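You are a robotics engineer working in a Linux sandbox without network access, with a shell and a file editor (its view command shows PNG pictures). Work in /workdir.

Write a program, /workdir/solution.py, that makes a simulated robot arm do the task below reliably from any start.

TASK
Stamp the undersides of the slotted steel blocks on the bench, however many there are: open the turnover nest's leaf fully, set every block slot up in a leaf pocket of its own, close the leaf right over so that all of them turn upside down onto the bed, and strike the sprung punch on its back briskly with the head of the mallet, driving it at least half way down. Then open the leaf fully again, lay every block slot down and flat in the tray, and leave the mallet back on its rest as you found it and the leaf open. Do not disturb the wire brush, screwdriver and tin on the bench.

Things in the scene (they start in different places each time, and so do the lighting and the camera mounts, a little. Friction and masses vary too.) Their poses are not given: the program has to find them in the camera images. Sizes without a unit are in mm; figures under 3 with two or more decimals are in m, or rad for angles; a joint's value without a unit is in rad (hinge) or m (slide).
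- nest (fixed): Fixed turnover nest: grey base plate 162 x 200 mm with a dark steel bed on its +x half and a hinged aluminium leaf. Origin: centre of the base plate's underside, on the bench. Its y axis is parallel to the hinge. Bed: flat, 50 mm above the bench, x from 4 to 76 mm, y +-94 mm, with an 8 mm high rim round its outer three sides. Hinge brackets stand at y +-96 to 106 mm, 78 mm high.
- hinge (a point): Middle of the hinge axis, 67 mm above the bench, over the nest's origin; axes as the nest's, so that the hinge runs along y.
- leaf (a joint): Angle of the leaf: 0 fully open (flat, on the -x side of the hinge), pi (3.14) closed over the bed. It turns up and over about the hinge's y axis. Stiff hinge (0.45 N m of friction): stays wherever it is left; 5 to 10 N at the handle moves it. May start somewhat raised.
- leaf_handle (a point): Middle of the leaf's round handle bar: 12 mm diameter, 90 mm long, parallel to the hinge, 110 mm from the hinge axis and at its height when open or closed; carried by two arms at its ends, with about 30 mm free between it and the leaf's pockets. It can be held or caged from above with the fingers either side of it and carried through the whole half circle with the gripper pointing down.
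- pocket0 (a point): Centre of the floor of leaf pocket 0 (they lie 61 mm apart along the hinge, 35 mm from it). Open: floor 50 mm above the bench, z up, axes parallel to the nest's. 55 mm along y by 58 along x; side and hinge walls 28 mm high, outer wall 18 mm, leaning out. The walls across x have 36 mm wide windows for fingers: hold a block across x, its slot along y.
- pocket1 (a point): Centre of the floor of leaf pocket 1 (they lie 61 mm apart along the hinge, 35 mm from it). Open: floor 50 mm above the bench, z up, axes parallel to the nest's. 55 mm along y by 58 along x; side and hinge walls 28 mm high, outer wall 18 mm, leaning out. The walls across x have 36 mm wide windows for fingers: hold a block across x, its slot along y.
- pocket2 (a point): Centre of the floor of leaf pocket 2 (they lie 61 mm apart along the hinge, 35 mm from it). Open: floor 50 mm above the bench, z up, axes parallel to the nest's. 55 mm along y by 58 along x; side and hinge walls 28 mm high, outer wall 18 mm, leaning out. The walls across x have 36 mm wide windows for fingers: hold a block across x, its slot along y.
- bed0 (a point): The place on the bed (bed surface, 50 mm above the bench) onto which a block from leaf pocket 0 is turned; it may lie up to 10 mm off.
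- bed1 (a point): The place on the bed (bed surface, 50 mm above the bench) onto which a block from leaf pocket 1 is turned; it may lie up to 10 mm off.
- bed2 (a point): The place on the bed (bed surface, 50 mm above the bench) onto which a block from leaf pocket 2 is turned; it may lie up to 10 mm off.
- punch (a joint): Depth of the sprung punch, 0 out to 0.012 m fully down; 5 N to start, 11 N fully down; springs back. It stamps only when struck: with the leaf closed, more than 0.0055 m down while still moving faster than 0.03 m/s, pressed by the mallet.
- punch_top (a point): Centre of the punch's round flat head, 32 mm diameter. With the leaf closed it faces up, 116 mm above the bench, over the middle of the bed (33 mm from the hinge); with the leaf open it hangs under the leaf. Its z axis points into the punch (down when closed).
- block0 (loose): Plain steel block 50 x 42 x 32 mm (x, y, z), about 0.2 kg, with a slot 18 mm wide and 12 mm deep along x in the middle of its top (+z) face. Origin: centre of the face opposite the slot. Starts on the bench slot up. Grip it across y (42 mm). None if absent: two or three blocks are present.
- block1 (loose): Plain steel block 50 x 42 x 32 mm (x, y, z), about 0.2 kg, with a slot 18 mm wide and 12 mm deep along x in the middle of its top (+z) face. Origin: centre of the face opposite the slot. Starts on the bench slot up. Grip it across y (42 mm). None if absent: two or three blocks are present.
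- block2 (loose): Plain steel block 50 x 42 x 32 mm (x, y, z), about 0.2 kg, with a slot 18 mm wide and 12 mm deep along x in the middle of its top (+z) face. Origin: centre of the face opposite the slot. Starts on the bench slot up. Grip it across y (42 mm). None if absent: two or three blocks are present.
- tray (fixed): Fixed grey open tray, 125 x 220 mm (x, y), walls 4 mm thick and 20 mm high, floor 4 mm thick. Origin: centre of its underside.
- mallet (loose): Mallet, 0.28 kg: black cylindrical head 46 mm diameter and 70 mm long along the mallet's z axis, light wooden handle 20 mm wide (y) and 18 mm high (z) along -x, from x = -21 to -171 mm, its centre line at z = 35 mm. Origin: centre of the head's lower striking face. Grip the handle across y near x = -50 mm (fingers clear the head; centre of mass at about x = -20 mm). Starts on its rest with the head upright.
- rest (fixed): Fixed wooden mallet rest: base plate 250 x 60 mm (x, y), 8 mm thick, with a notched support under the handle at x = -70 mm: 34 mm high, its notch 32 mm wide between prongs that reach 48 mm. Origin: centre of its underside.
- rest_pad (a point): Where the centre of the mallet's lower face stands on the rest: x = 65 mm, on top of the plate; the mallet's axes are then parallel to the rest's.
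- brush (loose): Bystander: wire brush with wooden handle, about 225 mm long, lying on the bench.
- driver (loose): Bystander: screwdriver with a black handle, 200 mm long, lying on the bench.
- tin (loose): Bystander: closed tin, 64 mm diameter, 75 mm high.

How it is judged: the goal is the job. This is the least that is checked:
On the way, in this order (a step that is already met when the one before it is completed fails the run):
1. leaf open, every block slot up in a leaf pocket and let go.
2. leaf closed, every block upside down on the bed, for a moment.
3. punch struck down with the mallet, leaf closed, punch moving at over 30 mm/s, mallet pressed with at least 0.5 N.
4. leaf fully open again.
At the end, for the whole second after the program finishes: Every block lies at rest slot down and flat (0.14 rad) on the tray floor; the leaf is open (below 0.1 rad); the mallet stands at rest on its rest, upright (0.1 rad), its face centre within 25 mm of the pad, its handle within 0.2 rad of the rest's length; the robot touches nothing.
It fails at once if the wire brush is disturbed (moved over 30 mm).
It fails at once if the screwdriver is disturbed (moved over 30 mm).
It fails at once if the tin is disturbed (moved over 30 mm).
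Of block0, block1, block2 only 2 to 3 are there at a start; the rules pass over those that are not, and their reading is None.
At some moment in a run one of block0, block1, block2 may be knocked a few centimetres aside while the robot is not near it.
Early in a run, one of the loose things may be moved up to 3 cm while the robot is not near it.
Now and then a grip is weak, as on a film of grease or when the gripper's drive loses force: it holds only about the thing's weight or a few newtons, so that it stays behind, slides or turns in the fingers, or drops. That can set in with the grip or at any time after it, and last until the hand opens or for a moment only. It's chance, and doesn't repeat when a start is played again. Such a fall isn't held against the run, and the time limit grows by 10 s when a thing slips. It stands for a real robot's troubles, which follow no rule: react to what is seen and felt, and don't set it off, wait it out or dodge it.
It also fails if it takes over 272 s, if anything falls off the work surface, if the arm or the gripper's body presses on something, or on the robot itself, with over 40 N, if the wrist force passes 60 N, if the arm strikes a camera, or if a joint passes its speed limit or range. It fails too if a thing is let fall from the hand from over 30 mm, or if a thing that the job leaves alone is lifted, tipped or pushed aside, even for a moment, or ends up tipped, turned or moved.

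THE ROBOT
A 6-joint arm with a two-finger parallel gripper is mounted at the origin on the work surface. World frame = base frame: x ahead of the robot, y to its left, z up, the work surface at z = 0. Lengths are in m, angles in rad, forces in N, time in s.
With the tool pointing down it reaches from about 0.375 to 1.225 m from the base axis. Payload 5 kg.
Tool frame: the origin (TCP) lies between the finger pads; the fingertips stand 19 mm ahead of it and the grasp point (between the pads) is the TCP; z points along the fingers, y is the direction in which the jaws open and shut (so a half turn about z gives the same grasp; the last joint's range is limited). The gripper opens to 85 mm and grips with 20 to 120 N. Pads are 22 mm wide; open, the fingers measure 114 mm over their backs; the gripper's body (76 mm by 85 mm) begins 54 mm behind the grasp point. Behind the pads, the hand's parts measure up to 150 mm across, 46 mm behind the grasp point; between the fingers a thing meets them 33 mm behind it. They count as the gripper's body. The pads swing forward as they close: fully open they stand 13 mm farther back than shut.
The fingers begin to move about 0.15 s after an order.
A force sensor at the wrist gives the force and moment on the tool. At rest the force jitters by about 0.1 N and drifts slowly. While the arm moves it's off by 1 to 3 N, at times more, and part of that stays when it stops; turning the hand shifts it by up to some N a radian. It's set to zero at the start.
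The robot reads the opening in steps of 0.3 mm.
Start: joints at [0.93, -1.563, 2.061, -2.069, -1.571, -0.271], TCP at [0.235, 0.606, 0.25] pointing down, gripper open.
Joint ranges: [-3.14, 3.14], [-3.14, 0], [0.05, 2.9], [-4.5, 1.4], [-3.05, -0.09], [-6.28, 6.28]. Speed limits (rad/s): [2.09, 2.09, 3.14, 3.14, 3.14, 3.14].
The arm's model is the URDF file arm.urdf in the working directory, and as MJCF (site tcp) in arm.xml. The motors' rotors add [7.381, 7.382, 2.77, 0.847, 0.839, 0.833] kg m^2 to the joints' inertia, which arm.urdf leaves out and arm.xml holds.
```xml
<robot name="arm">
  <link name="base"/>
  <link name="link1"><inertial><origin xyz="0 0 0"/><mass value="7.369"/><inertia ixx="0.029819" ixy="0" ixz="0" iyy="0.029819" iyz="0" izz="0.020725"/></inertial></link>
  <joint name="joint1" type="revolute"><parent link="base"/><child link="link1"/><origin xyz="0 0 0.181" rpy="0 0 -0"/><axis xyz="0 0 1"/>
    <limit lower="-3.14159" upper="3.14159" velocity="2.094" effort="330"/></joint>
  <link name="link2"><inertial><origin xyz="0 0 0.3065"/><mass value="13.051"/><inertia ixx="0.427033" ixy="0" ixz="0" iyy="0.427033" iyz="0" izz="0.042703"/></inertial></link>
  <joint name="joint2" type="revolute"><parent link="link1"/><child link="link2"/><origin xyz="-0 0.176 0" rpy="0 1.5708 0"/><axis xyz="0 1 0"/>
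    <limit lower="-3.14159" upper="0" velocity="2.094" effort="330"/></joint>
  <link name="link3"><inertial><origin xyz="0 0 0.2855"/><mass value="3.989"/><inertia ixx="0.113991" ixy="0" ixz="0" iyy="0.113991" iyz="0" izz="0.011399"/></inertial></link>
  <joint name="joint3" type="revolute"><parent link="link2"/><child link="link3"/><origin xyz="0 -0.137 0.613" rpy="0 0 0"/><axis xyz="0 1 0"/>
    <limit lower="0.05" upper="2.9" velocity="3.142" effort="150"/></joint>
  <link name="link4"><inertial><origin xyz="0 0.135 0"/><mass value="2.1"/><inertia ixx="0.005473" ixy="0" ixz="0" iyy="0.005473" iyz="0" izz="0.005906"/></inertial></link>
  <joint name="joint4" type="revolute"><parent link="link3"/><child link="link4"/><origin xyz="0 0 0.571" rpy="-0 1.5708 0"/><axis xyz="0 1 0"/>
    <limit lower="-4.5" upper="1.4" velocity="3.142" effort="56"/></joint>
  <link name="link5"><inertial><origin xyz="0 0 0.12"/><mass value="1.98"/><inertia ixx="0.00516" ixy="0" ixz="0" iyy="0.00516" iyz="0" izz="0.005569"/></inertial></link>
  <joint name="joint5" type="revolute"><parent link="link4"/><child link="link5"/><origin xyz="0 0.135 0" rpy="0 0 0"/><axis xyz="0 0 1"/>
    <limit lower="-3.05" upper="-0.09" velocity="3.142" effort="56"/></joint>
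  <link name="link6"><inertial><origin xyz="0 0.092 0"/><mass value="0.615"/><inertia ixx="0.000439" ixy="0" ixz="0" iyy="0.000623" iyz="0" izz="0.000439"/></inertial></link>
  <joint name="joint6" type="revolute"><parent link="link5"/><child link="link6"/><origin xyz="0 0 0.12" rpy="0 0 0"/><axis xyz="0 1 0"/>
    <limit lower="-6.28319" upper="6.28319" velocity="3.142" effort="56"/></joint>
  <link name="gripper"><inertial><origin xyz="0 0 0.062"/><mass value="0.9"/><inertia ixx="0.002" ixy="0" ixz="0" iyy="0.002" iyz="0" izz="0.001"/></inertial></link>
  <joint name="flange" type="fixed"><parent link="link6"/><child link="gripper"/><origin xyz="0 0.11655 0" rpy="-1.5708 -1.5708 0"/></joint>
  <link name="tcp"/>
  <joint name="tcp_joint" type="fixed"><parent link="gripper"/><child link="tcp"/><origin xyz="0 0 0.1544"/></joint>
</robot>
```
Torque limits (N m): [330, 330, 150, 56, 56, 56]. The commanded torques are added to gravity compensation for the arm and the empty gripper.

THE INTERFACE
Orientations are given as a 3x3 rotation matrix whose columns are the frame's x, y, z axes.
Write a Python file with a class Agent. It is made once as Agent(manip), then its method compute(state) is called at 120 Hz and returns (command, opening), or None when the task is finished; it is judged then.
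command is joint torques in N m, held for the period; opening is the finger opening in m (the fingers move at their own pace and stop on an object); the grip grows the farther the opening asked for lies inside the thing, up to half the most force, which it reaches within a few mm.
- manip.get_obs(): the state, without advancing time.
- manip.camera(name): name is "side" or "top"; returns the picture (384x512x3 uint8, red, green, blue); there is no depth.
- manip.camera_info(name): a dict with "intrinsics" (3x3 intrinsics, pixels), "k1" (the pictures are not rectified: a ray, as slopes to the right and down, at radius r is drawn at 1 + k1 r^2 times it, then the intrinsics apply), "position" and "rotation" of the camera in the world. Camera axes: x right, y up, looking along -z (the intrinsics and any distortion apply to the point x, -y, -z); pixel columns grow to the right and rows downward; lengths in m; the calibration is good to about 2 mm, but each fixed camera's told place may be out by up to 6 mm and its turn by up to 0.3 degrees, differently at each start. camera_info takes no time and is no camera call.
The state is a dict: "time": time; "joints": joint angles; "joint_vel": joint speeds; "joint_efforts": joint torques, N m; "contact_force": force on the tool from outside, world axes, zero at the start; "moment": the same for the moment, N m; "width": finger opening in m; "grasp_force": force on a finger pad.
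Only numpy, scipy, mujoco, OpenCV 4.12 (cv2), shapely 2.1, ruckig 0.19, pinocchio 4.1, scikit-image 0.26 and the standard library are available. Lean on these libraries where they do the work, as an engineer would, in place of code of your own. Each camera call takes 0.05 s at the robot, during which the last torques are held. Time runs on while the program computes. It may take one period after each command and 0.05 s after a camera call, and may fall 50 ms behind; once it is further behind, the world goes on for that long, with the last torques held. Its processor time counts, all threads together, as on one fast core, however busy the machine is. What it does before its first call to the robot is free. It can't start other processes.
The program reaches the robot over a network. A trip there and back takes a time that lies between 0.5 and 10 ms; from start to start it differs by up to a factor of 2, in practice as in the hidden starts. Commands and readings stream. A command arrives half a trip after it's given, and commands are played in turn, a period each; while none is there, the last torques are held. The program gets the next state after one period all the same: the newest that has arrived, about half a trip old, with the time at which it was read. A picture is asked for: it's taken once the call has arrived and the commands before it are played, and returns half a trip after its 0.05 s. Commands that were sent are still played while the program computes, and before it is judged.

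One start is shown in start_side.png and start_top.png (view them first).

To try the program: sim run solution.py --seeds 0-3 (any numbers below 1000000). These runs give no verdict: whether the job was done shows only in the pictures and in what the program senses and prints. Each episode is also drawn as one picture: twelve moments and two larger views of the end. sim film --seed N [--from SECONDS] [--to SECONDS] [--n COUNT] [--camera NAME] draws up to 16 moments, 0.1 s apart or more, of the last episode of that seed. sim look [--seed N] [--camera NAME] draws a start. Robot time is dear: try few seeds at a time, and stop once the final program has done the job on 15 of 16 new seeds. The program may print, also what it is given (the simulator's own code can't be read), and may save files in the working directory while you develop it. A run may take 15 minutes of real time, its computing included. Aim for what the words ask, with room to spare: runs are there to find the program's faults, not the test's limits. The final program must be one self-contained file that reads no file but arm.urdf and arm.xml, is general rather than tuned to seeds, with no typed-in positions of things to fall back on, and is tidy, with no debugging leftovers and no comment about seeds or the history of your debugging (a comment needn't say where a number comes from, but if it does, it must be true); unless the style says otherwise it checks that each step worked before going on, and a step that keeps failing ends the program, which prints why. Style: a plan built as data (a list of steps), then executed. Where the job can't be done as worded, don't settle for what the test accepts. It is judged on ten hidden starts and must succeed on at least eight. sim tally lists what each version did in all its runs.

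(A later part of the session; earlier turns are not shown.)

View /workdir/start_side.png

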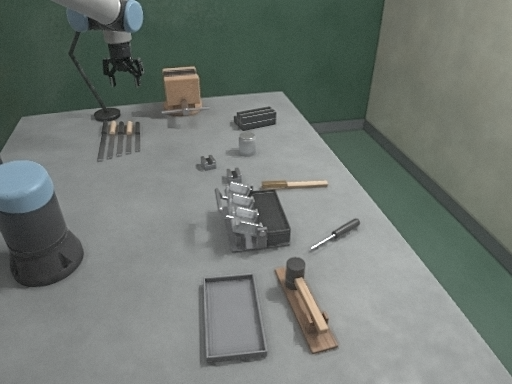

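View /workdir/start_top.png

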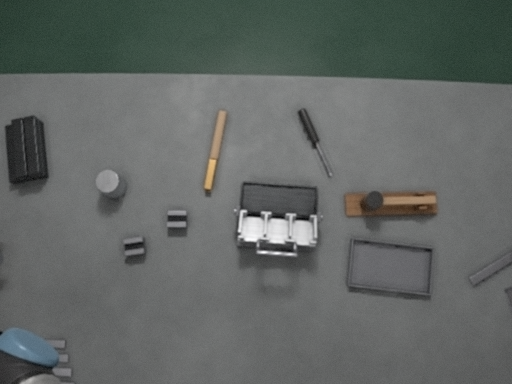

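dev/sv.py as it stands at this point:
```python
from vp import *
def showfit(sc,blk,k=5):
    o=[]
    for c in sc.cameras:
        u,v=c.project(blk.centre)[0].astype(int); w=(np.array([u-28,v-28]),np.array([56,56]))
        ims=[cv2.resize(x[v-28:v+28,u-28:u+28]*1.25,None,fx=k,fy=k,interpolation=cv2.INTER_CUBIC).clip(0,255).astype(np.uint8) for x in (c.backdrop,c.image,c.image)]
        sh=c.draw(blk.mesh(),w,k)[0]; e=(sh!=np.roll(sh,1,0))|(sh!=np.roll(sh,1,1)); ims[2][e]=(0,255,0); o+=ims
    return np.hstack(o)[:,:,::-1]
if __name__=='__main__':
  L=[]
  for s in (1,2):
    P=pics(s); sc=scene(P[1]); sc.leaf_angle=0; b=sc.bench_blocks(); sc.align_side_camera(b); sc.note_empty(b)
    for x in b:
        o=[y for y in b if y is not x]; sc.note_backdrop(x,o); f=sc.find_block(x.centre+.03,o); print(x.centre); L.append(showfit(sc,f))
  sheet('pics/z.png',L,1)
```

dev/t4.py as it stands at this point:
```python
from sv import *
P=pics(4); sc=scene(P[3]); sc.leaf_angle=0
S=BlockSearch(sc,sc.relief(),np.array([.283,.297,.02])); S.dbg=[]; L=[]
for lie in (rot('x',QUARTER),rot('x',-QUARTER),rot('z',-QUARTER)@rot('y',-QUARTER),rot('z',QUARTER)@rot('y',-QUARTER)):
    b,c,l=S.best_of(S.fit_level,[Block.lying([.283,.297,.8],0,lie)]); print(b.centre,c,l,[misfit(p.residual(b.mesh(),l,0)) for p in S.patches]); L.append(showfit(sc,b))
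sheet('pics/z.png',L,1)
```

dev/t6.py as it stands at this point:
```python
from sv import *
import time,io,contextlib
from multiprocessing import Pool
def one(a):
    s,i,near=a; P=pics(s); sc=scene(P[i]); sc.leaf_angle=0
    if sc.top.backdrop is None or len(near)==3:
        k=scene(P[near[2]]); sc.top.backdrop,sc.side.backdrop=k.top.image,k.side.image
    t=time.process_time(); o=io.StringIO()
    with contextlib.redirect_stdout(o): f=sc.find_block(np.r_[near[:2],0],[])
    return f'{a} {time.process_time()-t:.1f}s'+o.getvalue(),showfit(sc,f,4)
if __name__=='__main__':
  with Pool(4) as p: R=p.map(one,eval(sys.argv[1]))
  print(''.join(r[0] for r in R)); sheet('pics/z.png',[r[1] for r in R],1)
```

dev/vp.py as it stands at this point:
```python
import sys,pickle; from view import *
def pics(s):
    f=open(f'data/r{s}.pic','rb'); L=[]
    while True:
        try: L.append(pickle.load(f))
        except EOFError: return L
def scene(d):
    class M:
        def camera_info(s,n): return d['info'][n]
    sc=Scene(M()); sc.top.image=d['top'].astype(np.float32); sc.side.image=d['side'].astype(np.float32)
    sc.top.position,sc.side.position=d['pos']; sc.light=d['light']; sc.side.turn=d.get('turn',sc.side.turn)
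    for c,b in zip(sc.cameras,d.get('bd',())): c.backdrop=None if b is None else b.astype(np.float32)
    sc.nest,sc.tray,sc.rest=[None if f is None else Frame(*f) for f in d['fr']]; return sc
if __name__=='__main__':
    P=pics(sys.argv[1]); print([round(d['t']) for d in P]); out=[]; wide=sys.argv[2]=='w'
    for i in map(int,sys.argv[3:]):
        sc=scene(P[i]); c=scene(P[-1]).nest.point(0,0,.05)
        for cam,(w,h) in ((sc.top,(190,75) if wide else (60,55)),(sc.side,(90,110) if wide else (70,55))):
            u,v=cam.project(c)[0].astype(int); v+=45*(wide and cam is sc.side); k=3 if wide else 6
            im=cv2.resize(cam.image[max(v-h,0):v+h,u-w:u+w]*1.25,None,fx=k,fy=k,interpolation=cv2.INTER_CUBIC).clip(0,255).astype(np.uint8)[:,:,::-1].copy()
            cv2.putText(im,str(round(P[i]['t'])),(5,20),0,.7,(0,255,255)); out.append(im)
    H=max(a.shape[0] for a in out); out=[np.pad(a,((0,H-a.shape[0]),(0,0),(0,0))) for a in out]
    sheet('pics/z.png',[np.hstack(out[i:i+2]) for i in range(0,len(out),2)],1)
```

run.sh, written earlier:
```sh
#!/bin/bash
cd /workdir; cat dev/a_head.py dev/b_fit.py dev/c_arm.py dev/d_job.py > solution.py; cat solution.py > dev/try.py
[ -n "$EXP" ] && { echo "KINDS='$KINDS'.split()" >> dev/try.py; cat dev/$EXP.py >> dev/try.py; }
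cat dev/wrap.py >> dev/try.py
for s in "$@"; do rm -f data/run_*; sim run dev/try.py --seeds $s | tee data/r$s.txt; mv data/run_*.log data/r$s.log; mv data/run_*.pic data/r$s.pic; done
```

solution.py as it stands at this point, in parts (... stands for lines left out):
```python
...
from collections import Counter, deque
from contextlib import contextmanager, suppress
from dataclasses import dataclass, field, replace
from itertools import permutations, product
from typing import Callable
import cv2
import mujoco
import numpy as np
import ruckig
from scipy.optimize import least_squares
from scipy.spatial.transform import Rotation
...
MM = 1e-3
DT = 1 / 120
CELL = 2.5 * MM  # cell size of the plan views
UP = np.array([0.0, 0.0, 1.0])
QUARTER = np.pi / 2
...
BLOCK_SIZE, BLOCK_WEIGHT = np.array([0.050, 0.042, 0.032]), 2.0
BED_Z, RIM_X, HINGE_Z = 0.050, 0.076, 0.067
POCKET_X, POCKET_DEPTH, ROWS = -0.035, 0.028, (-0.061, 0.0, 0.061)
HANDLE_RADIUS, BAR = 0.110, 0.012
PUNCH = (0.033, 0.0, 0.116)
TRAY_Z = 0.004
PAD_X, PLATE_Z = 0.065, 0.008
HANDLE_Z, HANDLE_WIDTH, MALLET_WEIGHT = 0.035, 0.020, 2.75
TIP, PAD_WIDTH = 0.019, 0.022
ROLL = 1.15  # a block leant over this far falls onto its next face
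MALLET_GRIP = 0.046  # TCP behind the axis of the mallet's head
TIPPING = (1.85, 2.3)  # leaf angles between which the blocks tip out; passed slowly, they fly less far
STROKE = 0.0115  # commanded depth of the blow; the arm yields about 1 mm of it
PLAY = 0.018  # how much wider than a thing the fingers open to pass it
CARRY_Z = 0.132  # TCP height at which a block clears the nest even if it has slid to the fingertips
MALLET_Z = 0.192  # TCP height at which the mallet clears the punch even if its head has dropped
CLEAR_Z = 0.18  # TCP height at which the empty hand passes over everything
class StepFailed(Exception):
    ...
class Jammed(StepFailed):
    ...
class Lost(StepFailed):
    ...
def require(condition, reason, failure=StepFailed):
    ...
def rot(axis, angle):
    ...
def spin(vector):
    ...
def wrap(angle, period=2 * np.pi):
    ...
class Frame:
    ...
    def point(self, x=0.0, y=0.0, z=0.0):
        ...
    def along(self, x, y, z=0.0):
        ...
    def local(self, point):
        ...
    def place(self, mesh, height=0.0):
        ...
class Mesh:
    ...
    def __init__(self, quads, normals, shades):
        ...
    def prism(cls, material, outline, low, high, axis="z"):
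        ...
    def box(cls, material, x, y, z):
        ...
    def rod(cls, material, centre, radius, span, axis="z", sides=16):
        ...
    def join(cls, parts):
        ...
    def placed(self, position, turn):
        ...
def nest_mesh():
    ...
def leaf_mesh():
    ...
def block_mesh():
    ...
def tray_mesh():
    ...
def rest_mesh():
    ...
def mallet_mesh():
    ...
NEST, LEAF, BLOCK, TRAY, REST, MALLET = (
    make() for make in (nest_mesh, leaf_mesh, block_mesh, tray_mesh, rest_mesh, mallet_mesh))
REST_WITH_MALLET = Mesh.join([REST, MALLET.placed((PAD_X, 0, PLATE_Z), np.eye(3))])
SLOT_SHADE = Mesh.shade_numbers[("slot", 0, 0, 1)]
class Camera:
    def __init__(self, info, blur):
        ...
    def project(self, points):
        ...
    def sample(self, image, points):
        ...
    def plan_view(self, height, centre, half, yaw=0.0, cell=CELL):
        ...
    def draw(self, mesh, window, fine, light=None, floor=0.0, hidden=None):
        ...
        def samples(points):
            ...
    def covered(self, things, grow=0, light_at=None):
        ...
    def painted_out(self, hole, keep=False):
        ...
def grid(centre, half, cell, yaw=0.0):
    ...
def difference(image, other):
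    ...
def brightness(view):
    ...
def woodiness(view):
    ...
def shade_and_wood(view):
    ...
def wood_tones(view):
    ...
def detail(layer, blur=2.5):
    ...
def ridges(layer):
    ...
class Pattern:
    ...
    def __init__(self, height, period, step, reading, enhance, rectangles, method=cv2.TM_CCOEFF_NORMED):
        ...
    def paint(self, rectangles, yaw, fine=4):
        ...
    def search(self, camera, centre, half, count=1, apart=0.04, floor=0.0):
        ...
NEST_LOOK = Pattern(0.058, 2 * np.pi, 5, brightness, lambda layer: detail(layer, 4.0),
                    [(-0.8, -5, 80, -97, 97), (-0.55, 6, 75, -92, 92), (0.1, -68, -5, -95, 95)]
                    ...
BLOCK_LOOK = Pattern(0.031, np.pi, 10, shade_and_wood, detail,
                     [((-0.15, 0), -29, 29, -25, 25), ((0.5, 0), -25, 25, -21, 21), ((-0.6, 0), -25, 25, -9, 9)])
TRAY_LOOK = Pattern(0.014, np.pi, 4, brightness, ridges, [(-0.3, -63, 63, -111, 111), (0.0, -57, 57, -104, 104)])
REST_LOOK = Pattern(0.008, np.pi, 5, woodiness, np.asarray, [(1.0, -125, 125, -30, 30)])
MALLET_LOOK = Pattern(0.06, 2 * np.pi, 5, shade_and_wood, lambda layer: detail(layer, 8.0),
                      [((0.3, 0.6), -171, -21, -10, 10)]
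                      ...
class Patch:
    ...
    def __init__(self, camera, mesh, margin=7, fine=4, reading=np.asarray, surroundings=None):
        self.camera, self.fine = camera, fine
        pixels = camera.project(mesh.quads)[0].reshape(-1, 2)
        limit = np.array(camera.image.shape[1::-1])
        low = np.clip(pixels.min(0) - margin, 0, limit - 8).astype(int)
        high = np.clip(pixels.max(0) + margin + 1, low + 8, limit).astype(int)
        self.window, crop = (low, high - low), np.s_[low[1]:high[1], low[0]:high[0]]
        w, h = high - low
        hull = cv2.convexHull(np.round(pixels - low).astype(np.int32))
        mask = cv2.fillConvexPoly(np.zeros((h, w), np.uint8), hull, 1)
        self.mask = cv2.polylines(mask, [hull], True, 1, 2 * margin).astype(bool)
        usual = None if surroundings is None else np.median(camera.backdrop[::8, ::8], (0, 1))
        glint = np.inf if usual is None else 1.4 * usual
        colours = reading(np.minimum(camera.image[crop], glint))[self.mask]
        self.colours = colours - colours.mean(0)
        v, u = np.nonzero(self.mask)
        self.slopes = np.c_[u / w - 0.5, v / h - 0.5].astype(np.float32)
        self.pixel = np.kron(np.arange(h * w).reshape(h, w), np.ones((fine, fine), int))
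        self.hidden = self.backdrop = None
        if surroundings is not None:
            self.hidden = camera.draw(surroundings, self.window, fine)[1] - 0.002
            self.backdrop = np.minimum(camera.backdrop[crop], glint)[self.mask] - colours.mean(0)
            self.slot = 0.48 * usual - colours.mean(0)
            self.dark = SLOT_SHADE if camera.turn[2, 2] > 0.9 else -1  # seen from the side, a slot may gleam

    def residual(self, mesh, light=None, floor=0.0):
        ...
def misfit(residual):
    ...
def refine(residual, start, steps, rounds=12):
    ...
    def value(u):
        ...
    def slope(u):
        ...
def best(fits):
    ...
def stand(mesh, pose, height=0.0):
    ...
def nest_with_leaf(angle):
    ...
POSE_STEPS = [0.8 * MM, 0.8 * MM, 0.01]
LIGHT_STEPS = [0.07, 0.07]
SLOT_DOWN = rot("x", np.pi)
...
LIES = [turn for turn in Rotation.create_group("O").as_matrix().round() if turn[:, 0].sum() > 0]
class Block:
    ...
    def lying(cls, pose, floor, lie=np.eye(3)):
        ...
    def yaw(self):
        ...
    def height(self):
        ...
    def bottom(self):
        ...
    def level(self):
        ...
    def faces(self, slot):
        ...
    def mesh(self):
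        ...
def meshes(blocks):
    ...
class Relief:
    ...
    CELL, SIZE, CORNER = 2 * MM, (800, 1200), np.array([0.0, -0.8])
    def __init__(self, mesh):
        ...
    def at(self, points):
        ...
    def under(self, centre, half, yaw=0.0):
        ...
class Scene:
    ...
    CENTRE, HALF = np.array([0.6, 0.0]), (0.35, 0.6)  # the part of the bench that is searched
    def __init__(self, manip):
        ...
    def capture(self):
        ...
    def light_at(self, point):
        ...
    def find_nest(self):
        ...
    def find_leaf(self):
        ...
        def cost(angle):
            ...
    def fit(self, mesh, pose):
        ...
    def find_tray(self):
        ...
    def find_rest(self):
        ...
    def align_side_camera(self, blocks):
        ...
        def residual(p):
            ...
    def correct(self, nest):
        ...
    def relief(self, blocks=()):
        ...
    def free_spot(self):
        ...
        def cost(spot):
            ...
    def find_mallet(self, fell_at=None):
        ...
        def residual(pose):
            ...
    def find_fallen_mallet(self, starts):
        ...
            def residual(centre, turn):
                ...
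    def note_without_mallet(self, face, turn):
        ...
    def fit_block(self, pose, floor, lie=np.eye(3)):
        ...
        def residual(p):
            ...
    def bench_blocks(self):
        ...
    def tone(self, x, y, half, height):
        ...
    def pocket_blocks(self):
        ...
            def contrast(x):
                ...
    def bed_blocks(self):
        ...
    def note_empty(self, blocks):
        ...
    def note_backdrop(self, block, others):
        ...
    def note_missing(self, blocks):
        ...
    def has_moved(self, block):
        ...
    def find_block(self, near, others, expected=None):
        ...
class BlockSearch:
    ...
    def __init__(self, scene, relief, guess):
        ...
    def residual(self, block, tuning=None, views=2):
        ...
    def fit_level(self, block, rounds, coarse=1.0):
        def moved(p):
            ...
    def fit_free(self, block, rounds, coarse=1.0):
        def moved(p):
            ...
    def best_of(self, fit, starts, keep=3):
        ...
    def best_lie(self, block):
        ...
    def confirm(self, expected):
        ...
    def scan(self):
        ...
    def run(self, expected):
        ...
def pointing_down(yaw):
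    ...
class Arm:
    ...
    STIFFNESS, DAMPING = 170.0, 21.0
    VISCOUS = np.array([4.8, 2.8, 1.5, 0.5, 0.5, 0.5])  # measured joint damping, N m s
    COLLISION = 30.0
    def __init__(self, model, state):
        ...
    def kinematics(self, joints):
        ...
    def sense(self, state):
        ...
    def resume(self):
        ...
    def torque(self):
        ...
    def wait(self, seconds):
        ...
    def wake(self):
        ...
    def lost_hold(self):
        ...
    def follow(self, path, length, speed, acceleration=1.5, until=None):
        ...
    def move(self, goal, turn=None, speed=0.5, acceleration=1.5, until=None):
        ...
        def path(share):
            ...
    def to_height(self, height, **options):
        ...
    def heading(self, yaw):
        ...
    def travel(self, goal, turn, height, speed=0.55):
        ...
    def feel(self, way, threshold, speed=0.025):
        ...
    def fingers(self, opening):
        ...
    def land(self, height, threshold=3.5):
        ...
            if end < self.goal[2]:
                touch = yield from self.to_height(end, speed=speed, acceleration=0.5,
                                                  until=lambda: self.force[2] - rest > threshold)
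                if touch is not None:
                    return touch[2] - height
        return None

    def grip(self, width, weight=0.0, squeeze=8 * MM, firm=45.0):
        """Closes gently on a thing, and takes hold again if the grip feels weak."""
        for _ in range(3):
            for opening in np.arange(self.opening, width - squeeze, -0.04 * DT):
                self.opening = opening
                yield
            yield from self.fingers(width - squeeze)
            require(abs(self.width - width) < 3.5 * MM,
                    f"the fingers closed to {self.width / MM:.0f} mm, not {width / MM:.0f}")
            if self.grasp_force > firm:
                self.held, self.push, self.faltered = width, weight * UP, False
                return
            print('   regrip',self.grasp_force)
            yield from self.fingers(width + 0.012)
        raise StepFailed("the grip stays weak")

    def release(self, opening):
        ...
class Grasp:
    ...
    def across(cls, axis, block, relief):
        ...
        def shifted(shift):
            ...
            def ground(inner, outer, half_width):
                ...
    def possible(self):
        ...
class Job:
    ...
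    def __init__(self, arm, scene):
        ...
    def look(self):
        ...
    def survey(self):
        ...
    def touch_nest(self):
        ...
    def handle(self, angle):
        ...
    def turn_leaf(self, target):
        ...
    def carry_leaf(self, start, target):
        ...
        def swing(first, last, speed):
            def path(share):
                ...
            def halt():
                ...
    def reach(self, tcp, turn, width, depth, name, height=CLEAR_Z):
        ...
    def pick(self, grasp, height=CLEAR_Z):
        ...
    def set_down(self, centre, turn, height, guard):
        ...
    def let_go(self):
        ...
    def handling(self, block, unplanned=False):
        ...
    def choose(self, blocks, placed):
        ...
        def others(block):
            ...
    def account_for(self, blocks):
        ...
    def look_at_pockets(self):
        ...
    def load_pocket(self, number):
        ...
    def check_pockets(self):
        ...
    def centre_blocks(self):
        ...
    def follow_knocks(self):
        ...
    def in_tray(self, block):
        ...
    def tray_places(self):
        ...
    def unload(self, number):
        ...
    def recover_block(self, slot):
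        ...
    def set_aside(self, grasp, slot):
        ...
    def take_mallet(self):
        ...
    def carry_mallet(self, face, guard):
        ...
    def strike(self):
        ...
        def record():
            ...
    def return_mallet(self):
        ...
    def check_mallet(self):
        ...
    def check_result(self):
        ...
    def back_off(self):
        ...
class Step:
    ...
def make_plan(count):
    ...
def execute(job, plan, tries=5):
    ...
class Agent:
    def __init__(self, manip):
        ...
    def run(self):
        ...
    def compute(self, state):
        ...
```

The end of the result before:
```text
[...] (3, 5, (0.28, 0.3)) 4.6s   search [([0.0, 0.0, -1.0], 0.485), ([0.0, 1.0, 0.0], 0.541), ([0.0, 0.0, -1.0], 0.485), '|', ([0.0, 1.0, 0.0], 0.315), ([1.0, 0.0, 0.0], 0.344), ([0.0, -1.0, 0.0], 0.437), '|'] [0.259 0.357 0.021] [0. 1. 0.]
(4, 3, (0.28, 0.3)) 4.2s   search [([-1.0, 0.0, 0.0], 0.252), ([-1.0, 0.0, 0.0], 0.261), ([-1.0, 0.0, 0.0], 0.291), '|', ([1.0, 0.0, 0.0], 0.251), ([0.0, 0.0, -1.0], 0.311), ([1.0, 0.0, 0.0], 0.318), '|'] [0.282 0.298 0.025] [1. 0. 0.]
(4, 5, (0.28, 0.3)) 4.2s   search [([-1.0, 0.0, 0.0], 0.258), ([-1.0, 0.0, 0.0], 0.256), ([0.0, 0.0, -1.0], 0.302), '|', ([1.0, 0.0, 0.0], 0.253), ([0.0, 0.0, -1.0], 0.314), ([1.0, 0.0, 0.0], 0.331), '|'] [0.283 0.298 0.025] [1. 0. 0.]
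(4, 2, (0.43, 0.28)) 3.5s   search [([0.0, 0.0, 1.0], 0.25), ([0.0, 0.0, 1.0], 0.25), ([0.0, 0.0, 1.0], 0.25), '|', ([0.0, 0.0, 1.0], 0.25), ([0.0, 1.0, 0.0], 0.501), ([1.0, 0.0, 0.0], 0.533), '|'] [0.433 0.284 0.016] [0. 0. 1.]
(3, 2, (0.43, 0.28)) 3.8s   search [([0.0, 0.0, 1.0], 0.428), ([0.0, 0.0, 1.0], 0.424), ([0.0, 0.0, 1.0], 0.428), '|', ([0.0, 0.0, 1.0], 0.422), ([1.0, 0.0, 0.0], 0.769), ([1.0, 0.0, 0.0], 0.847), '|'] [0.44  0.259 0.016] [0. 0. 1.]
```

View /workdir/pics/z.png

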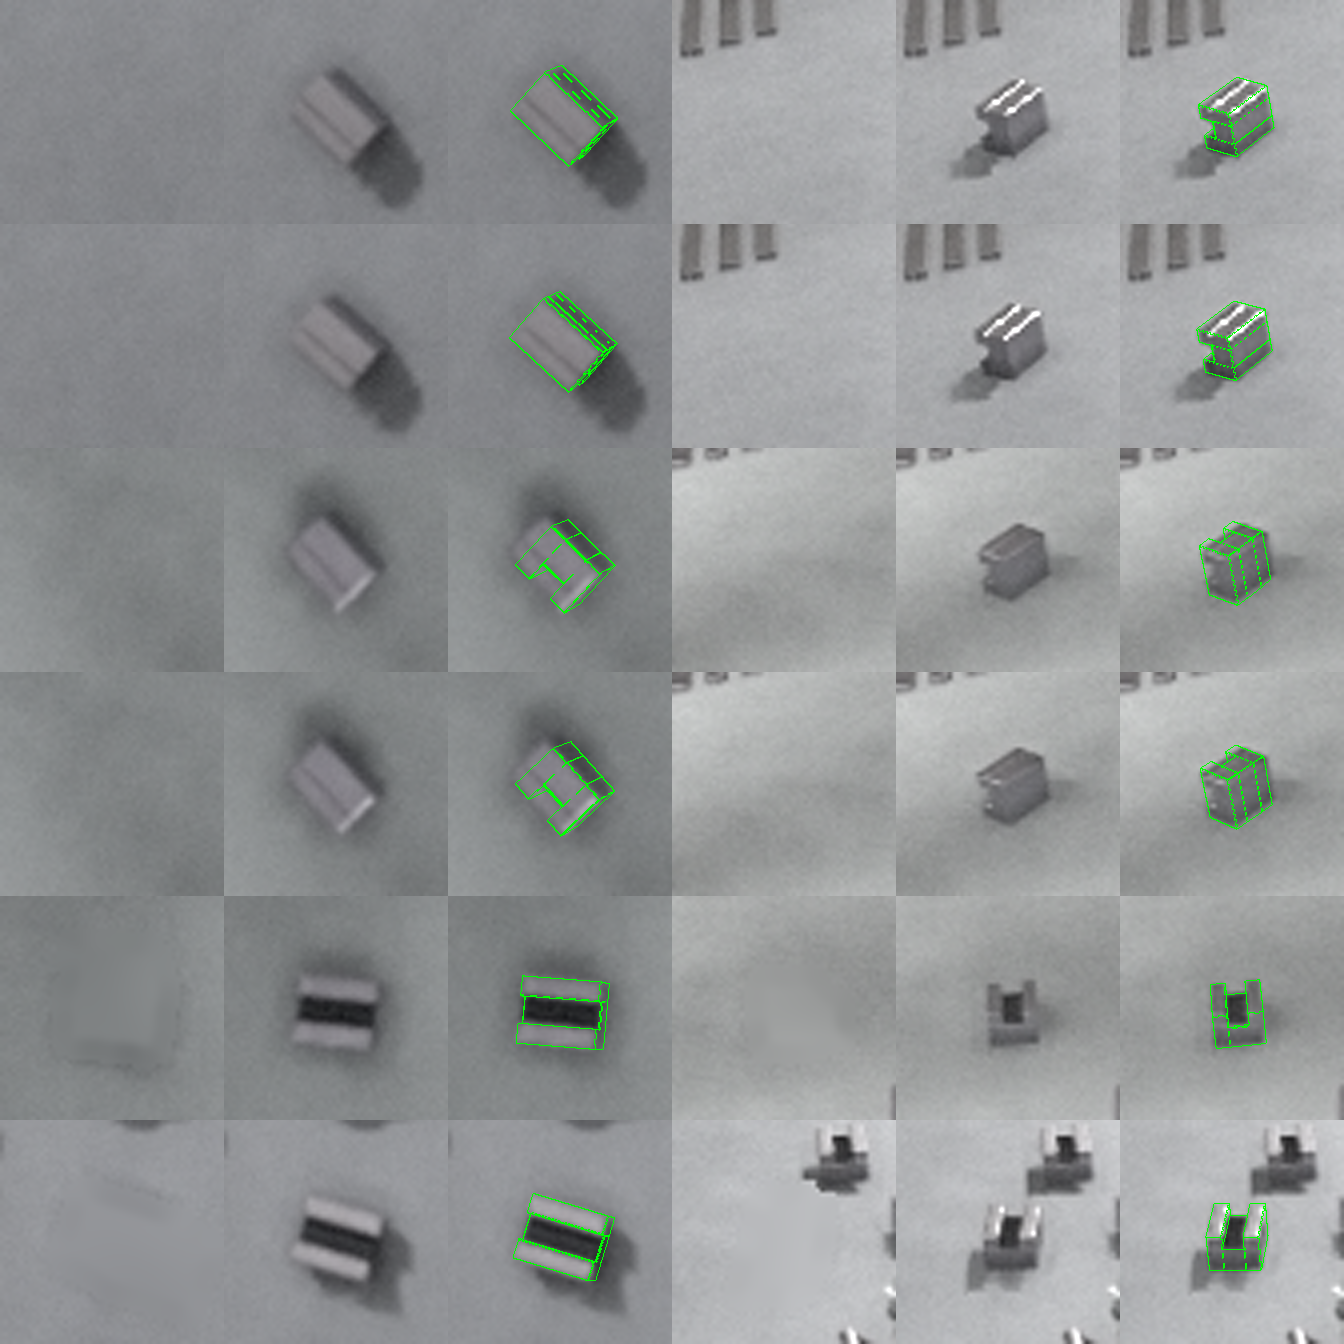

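```bash
cd /workdir; cat > dev/t4.py <<'E'
from sv import *
from scipy.optimize import minimize
P=pics(4); sc=scene(P[3]); sc.leaf_angle=0
S=BlockSearch(sc,sc.relief(),np.array([.283,.297,.02])); S.dbg=[]; L=[]
def rimg(b,t):
    o=[]
    for p,sh in zip(S.patches,((0,0,0),(t[2],0,t[3]))):
        r=p.residual(BLOCK.placed(b.centre+sh,b.turn),t[:2],sh[2]).reshape(-1,3); im=np.zeros(p.mask.shape+(3,)); im[p.mask]=128+4*r
        o.append(cv2.resize(im.clip(0,255).astype(np.uint8),(280,280),interpolation=cv2.INTER_NEAREST))
    return o
for lie in (rot('x',QUARTER),rot('x',-QUARTER),rot('z',-QUARTER)@rot('y',-QUARTER)):
    b,c,l=S.best_of(S.fit_level,[Block.lying([.283,.297,.8],0,lie)])
    f=lambda u:(Block(b.centre+(u[0]*MM,u[1]*MM,0),rot('z',u[2]*.04)@b.turn),l+u[3:]*[.07,.07,MM,MM])
    r=minimize(lambda u:misfit(S.residual(*f(u))),np.zeros(7),method='Nelder-Mead',options=dict(initial_simplex=np.r_[np.zeros((1,7)),3*np.eye(7)],maxfev=500))
    print(b.centre,c,l,r.fun,r.x.round(1)); bb,t=f(r.x); L.append(np.hstack([showfit(sc,bb)[:,280:840],showfit(sc,bb)[:,1400:]]+rimg(bb,t)))
sheet('pics/z.png',L,1)
E
OMP_NUM_THREADS=1 python dev/t4.py
```

View /workdir/pics/z.png

```text
[0.28298855 0.29702564 0.021     ] 0.3800679544376391 [0.59059194 0.27842967 0.         0.        ] 0.3694982013661161 [ 0.   0.   0.1  0.6  0.2  2.  -0.1]
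[0.28137341 0.29828502 0.021     ] 0.3763448805774699 [ 5.96331233e-01  2.74725268e-01  3.89135986e-05 -3.13307361e-05] 0.3551158191665649 [ 0.2 -0.  -0.2  0.3 -0.1  1.7  0.9]
[0.28214451 0.29757982 0.025     ] 0.25276620052674764 [ 6.27662850e-01  3.17201734e-01  5.51540410e-04 -2.61467300e-03] 0.23989713268777518 [ 0.4  0.1  0.8 -0.1  0.3  1.9 -1. ]
```

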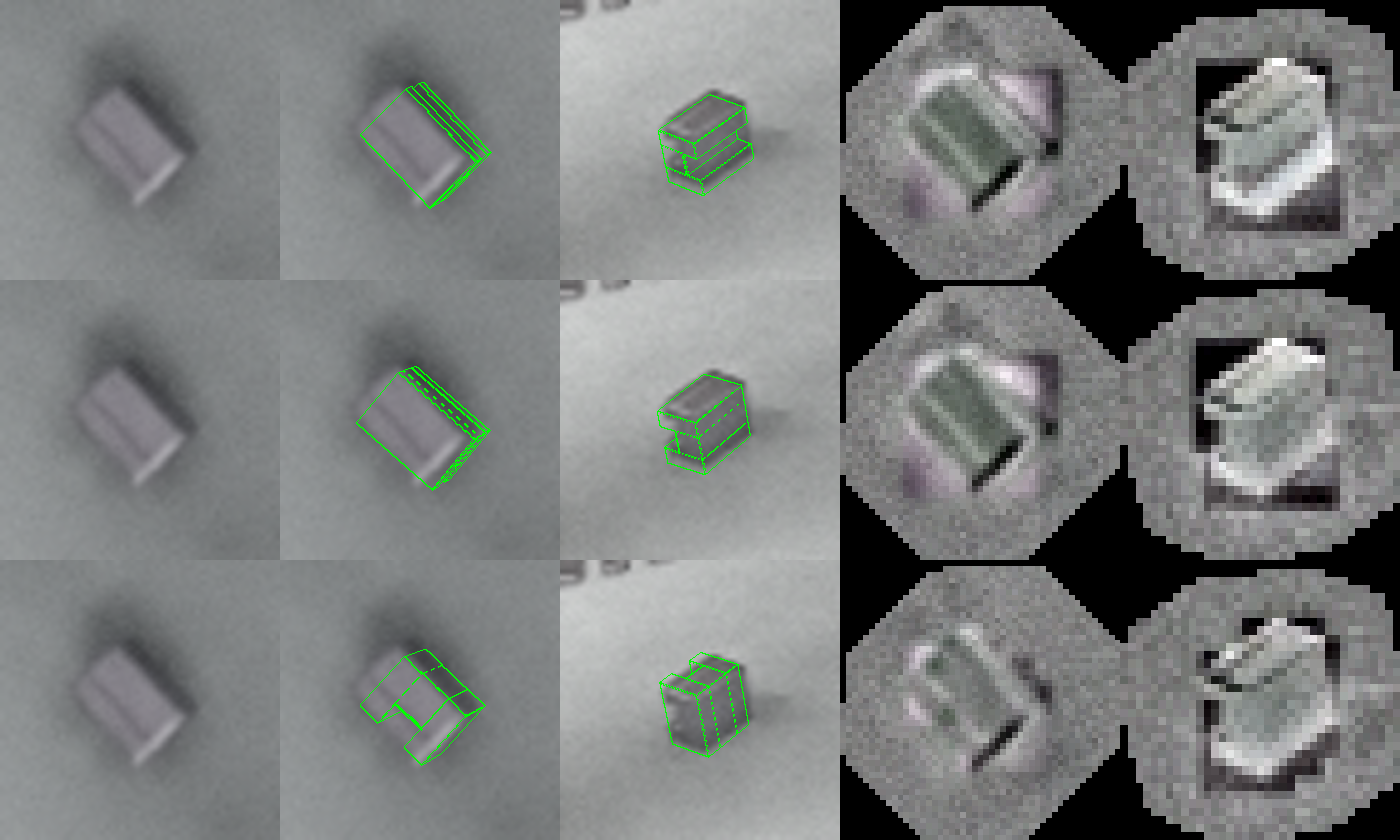

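```bash
cd /workdir; sed -i 's/self.hidden = camera.draw(surroundings, self.window, fine)\[1\] - 0.002/self.hidden = 0.998 * camera.draw(surroundings, self.window, fine)[1]/' dev/b_fit.py; cat dev/a_head.py dev/b_fit.py dev/c_arm.py dev/d_job.py > solution.py
OMP_NUM_THREADS=1 python dev/t6.py "[(3,3,(.28,.3)),(3,5,(.28,.3)),(4,3,(.28,.3)),(4,5,(.28,.3)),(4,2,(.43,.28)),(3,2,(.43,.28))]"
python - <<'E'
s=open('/workdir/dev/c_arm.py').read()
s=s.replace('''            yield from self.fingers(width - squeeze)
''','''            yield from self.fingers(width - squeeze)
''').replace("squeeze=8 * MM","squeeze=14 * MM").replace("np.arange(self.opening, width - squeeze, -0.04 * DT)","np.arange(self.opening, width - min(squeeze, 5 * MM), -0.04 * DT)")
open('/workdir/dev/c_arm.py','w').write(s)
E
EXP=exp KINDS='flip divider traywall rim' dev/run.sh 4
```

```text
(3, 3, (0.28, 0.3)) 4.6s   search [([0.0, 0.0, -1.0], 0.348), ([-1.0, 0.0, 0.0], 0.41), ([0.0, 0.0, -1.0], 0.445), '|', ([0.0, -1.0, 0.0], 0.211), ([0.0, 1.0, 0.0], 0.255), ([1.0, 0.0, 0.0], 0.284), '|'] [0.259 0.355 0.021] [ 0. -1.  0.]
(3, 5, (0.28, 0.3)) 4.8s   search [([-1.0, 0.0, 0.0], 0.474), ([0.0, 0.0, -1.0], 0.448), ([0.0, 1.0, 0.0], 0.631), '|', ([0.0, 1.0, 0.0], 0.219), ([0.0, -1.0, 0.0], 0.265), ([1.0, 0.0, 0.0], 0.288), '|'] [0.258 0.356 0.021] [0. 1. 0.]
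(4, 3, (0.28, 0.3)) 4.1s   search [([0.0, 1.0, 0.0], 0.138), ([0.0, 1.0, 0.0], 0.138), ([0.0, 1.0, 0.0], 0.165), '|', ([0.0, 1.0, 0.0], 0.138), ([0.0, -1.0, 0.0], 0.162), ([1.0, 0.0, 0.0], 0.192), '|'] [0.285 0.302 0.021] [0. 1. 0.]
(4, 5, (0.28, 0.3)) 4.1s   search [([0.0, 1.0, 0.0], 0.144), ([0.0, 1.0, 0.0], 0.145), ([0.0, 1.0, 0.0], 0.167), '|', ([0.0, 1.0, 0.0], 0.144), ([0.0, -1.0, 0.0], 0.168), ([1.0, 0.0, 0.0], 0.199), '|'] [0.285 0.302 0.021] [0. 1. 0.]
(4, 2, (0.43, 0.28)) 3.8s   search [([0.0, 0.0, 1.0], 0.202), ([0.0, 0.0, 1.0], 0.201), ([0.0, 0.0, 1.0], 0.204), '|', ([0.0, 0.0, 1.0], 0.201), ([1.0, 0.0, 0.0], 0.514), ([1.0, 0.0, 0.0], 0.536), '|'] [0.432 0.284 0.016] [0. 0. 1.]
(3, 2, (0.43, 0.28)) 4.0s   search [([0.0, 0.0, 1.0], 0.265), ([0.0, 0.0, 1.0], 0.269), ([0.0, 0.0, 1.0], 0.267), '|', ([0.0, 0.0, 1.0], 0.265), ([1.0, 0.0, 0.0], 0.733), ([0.0, -1.0, 0.0], 0.819), '|'] [0.439 0.259 0.016] [0. 0. 1.]

seed 4: ran (180.47 s, 36.46 s of it while the program computed)
  peaks (forces smoothed over 0.04 s; joint_speed as a share of its limit): {'wrist_N': 18.28, 'joint_speed': 0.81}
  printed:
      0.0 s  survey the bench: done
       [computed 3.3 s]
    corr [0.0093 0.0013 0.007 ]
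     15.9 s  touch the nest: done
     24.9 s  open the leaf: done
       search [([0.0, 0.0, 1.0], 0.205), ([0.0, 0.0, 1.0], 0.205), ([0.0, 0.0, 1.0], 0.205), '|', ([0.0, 0.0, 1.0], 0.205), ([0.0, -1.0, 0.0], 0.522), ([1.0, 0.0, 0.0], 0.518), '|'] [0.432 0.284 0.016] [0. 0. 1.]
       [computed 3.1 s]
       confirm 0.149 0.149 0.873
       confirm 0.175 0.174 0.711
     59.3 s  misplace flip: done
       search [([0.0, 0.0, -1.0], 0.175), ([0.0, 0.0, -1.0], 0.177), ([0.0, 0.0, -1.0], 0.175), '|', ([0.0, 0.0, -1.0], 0.175), ([0.0, -1.0, 0.0], 0.214), ([0.0, 1.0, 0.0], 0.213), '|'] [0.448 0.341 0.016] [ 0.  0. -1.]
       [computed 3.8 s]
       confirm 0.224 0.222 1.023
       confirm 0.286 0.278 1.285
     92.0 s  recover: done
    103.2 s  misplace divider: done
       search [([0.0, 0.0, 1.0], 0.542), ([0.0, 0.0, 1.0], 0.708), ([0.0, 0.0, 1.0], 0.559), '|', ([0.0, 0.0, 1.0], 0.542), ([1.0, 0.0, 0.0], 0.686), ([1.0, 0.0, 0.0], 0.744), '|', ([0.1, -0.2, 1.0], 0.507), ([0.4, -0.1, 0.9], 0.51), '|', ([0.1, -0.2, 1.0], 0.507), ([1.0, -0.1, -0.2], 0.71), ([0.9, 0.2, -0.3], 0.702), '|'] [0.567 0.026 0.066] [0. 0. 1.]
    105.5 s  recover: done
       [computed 6.2 s]
    121.9 s  misplace traywall: done
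       search [([0.0, 0.0, 1.0], 0.473), ([0.0, 0.0, 1.0], 0.474), ([0.0, 0.0, 1.0], 0.473), '|', ([0.0, 0.0, 1.0], 0.473), ([0.0, 0.0, -1.0], 0.717), ([0.0, -1.0, 0.0], 0.748), '|', ([-0.2, 0.0, 1.0], 0.459), ([-0.1, 0.0, 1.0], 0.459), '|', ([-0.2, 0.0, 1.0], 0.459), ([-0.1, -0.0, -1.0], 0.725), ([-0.0, 0.2, 1.0], 0.735), '|'] [ 0.417 -0.334  0.02 ] [0. 0. 1.]
       [computed 6.1 s]
       regrip 13.277223855257034
       confirm 0.256 0.256 1.268
    146.5 s  recover: done
    156.9 s  misplace rim: done
       search [([0.0, 0.0, 1.0], 0.252), ([0.0, 0.0, 1.0], 0.248), ([0.0, 0.0, 1.0], 0.256), '|', ([0.0, 0.0, 1.0], 0.248), ([1.0, 0.0, 0.0], 0.704), ([0.0, -1.0, 0.0], 0.76), '|', ([0.1, -0.0, 1.0], 0.234), ([0.0, 0.0, 1.0], 0.248), '|', ([0.1, -0.0, 1.0], 0.232), ([0.9, -0.1, 0.4], 0.497), ([0.1, 1.0, -0.2], 0.687), '|'] [0.656 0.083 0.066] [0. 0. 1.]
       [computed 6.2 s]
       confirm 0.247 0.247 1.234
    177.6 s  recover: done
    Finished: 2 blocks stamped and laid in the tray.
seed 4 drawn, picture: /workdir/pics/film_37_4.png
1 run
```

```bash
cd /workdir; python dev/vp.py 4 n 0 | head -1; python dev/vp.py 4 w 9 11 14
```

View /workdir/pics/z.png

```text
[0, 27, 28, 45, 59, 60, 77, 92, 94, 105, 112, 125, 146, 148, 159, 178]
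[0, 27, 28, 45, 59, 60, 77, 92, 94, 105, 112, 125, 146, 148, 159, 178]
```

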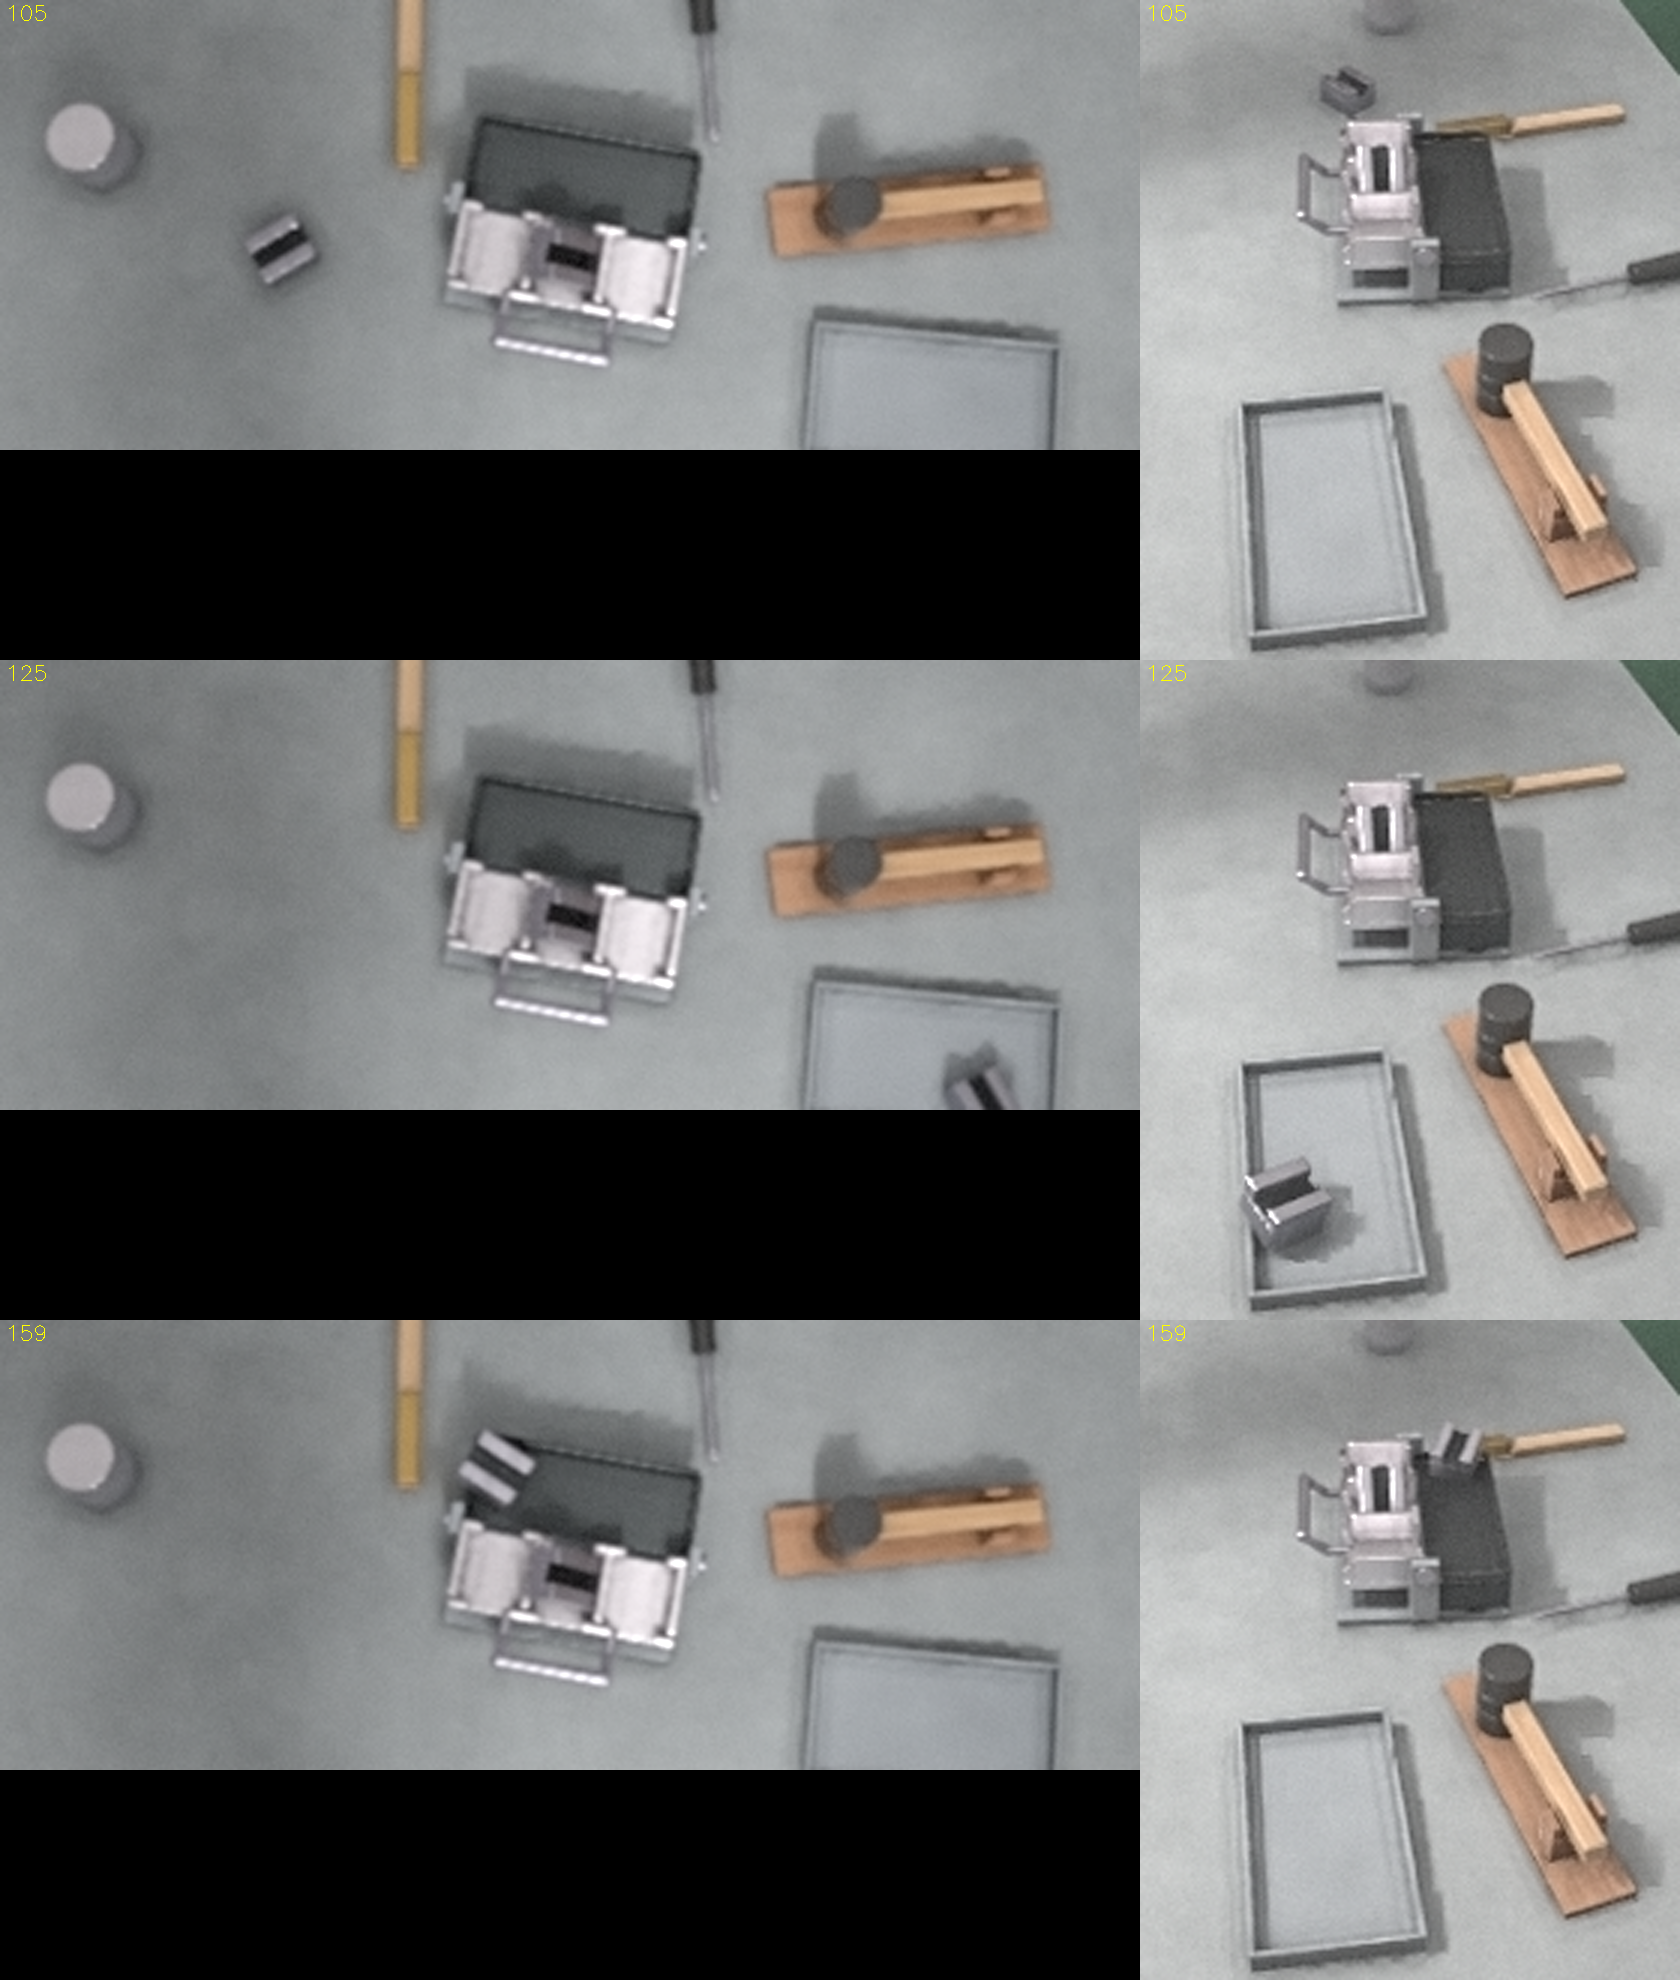

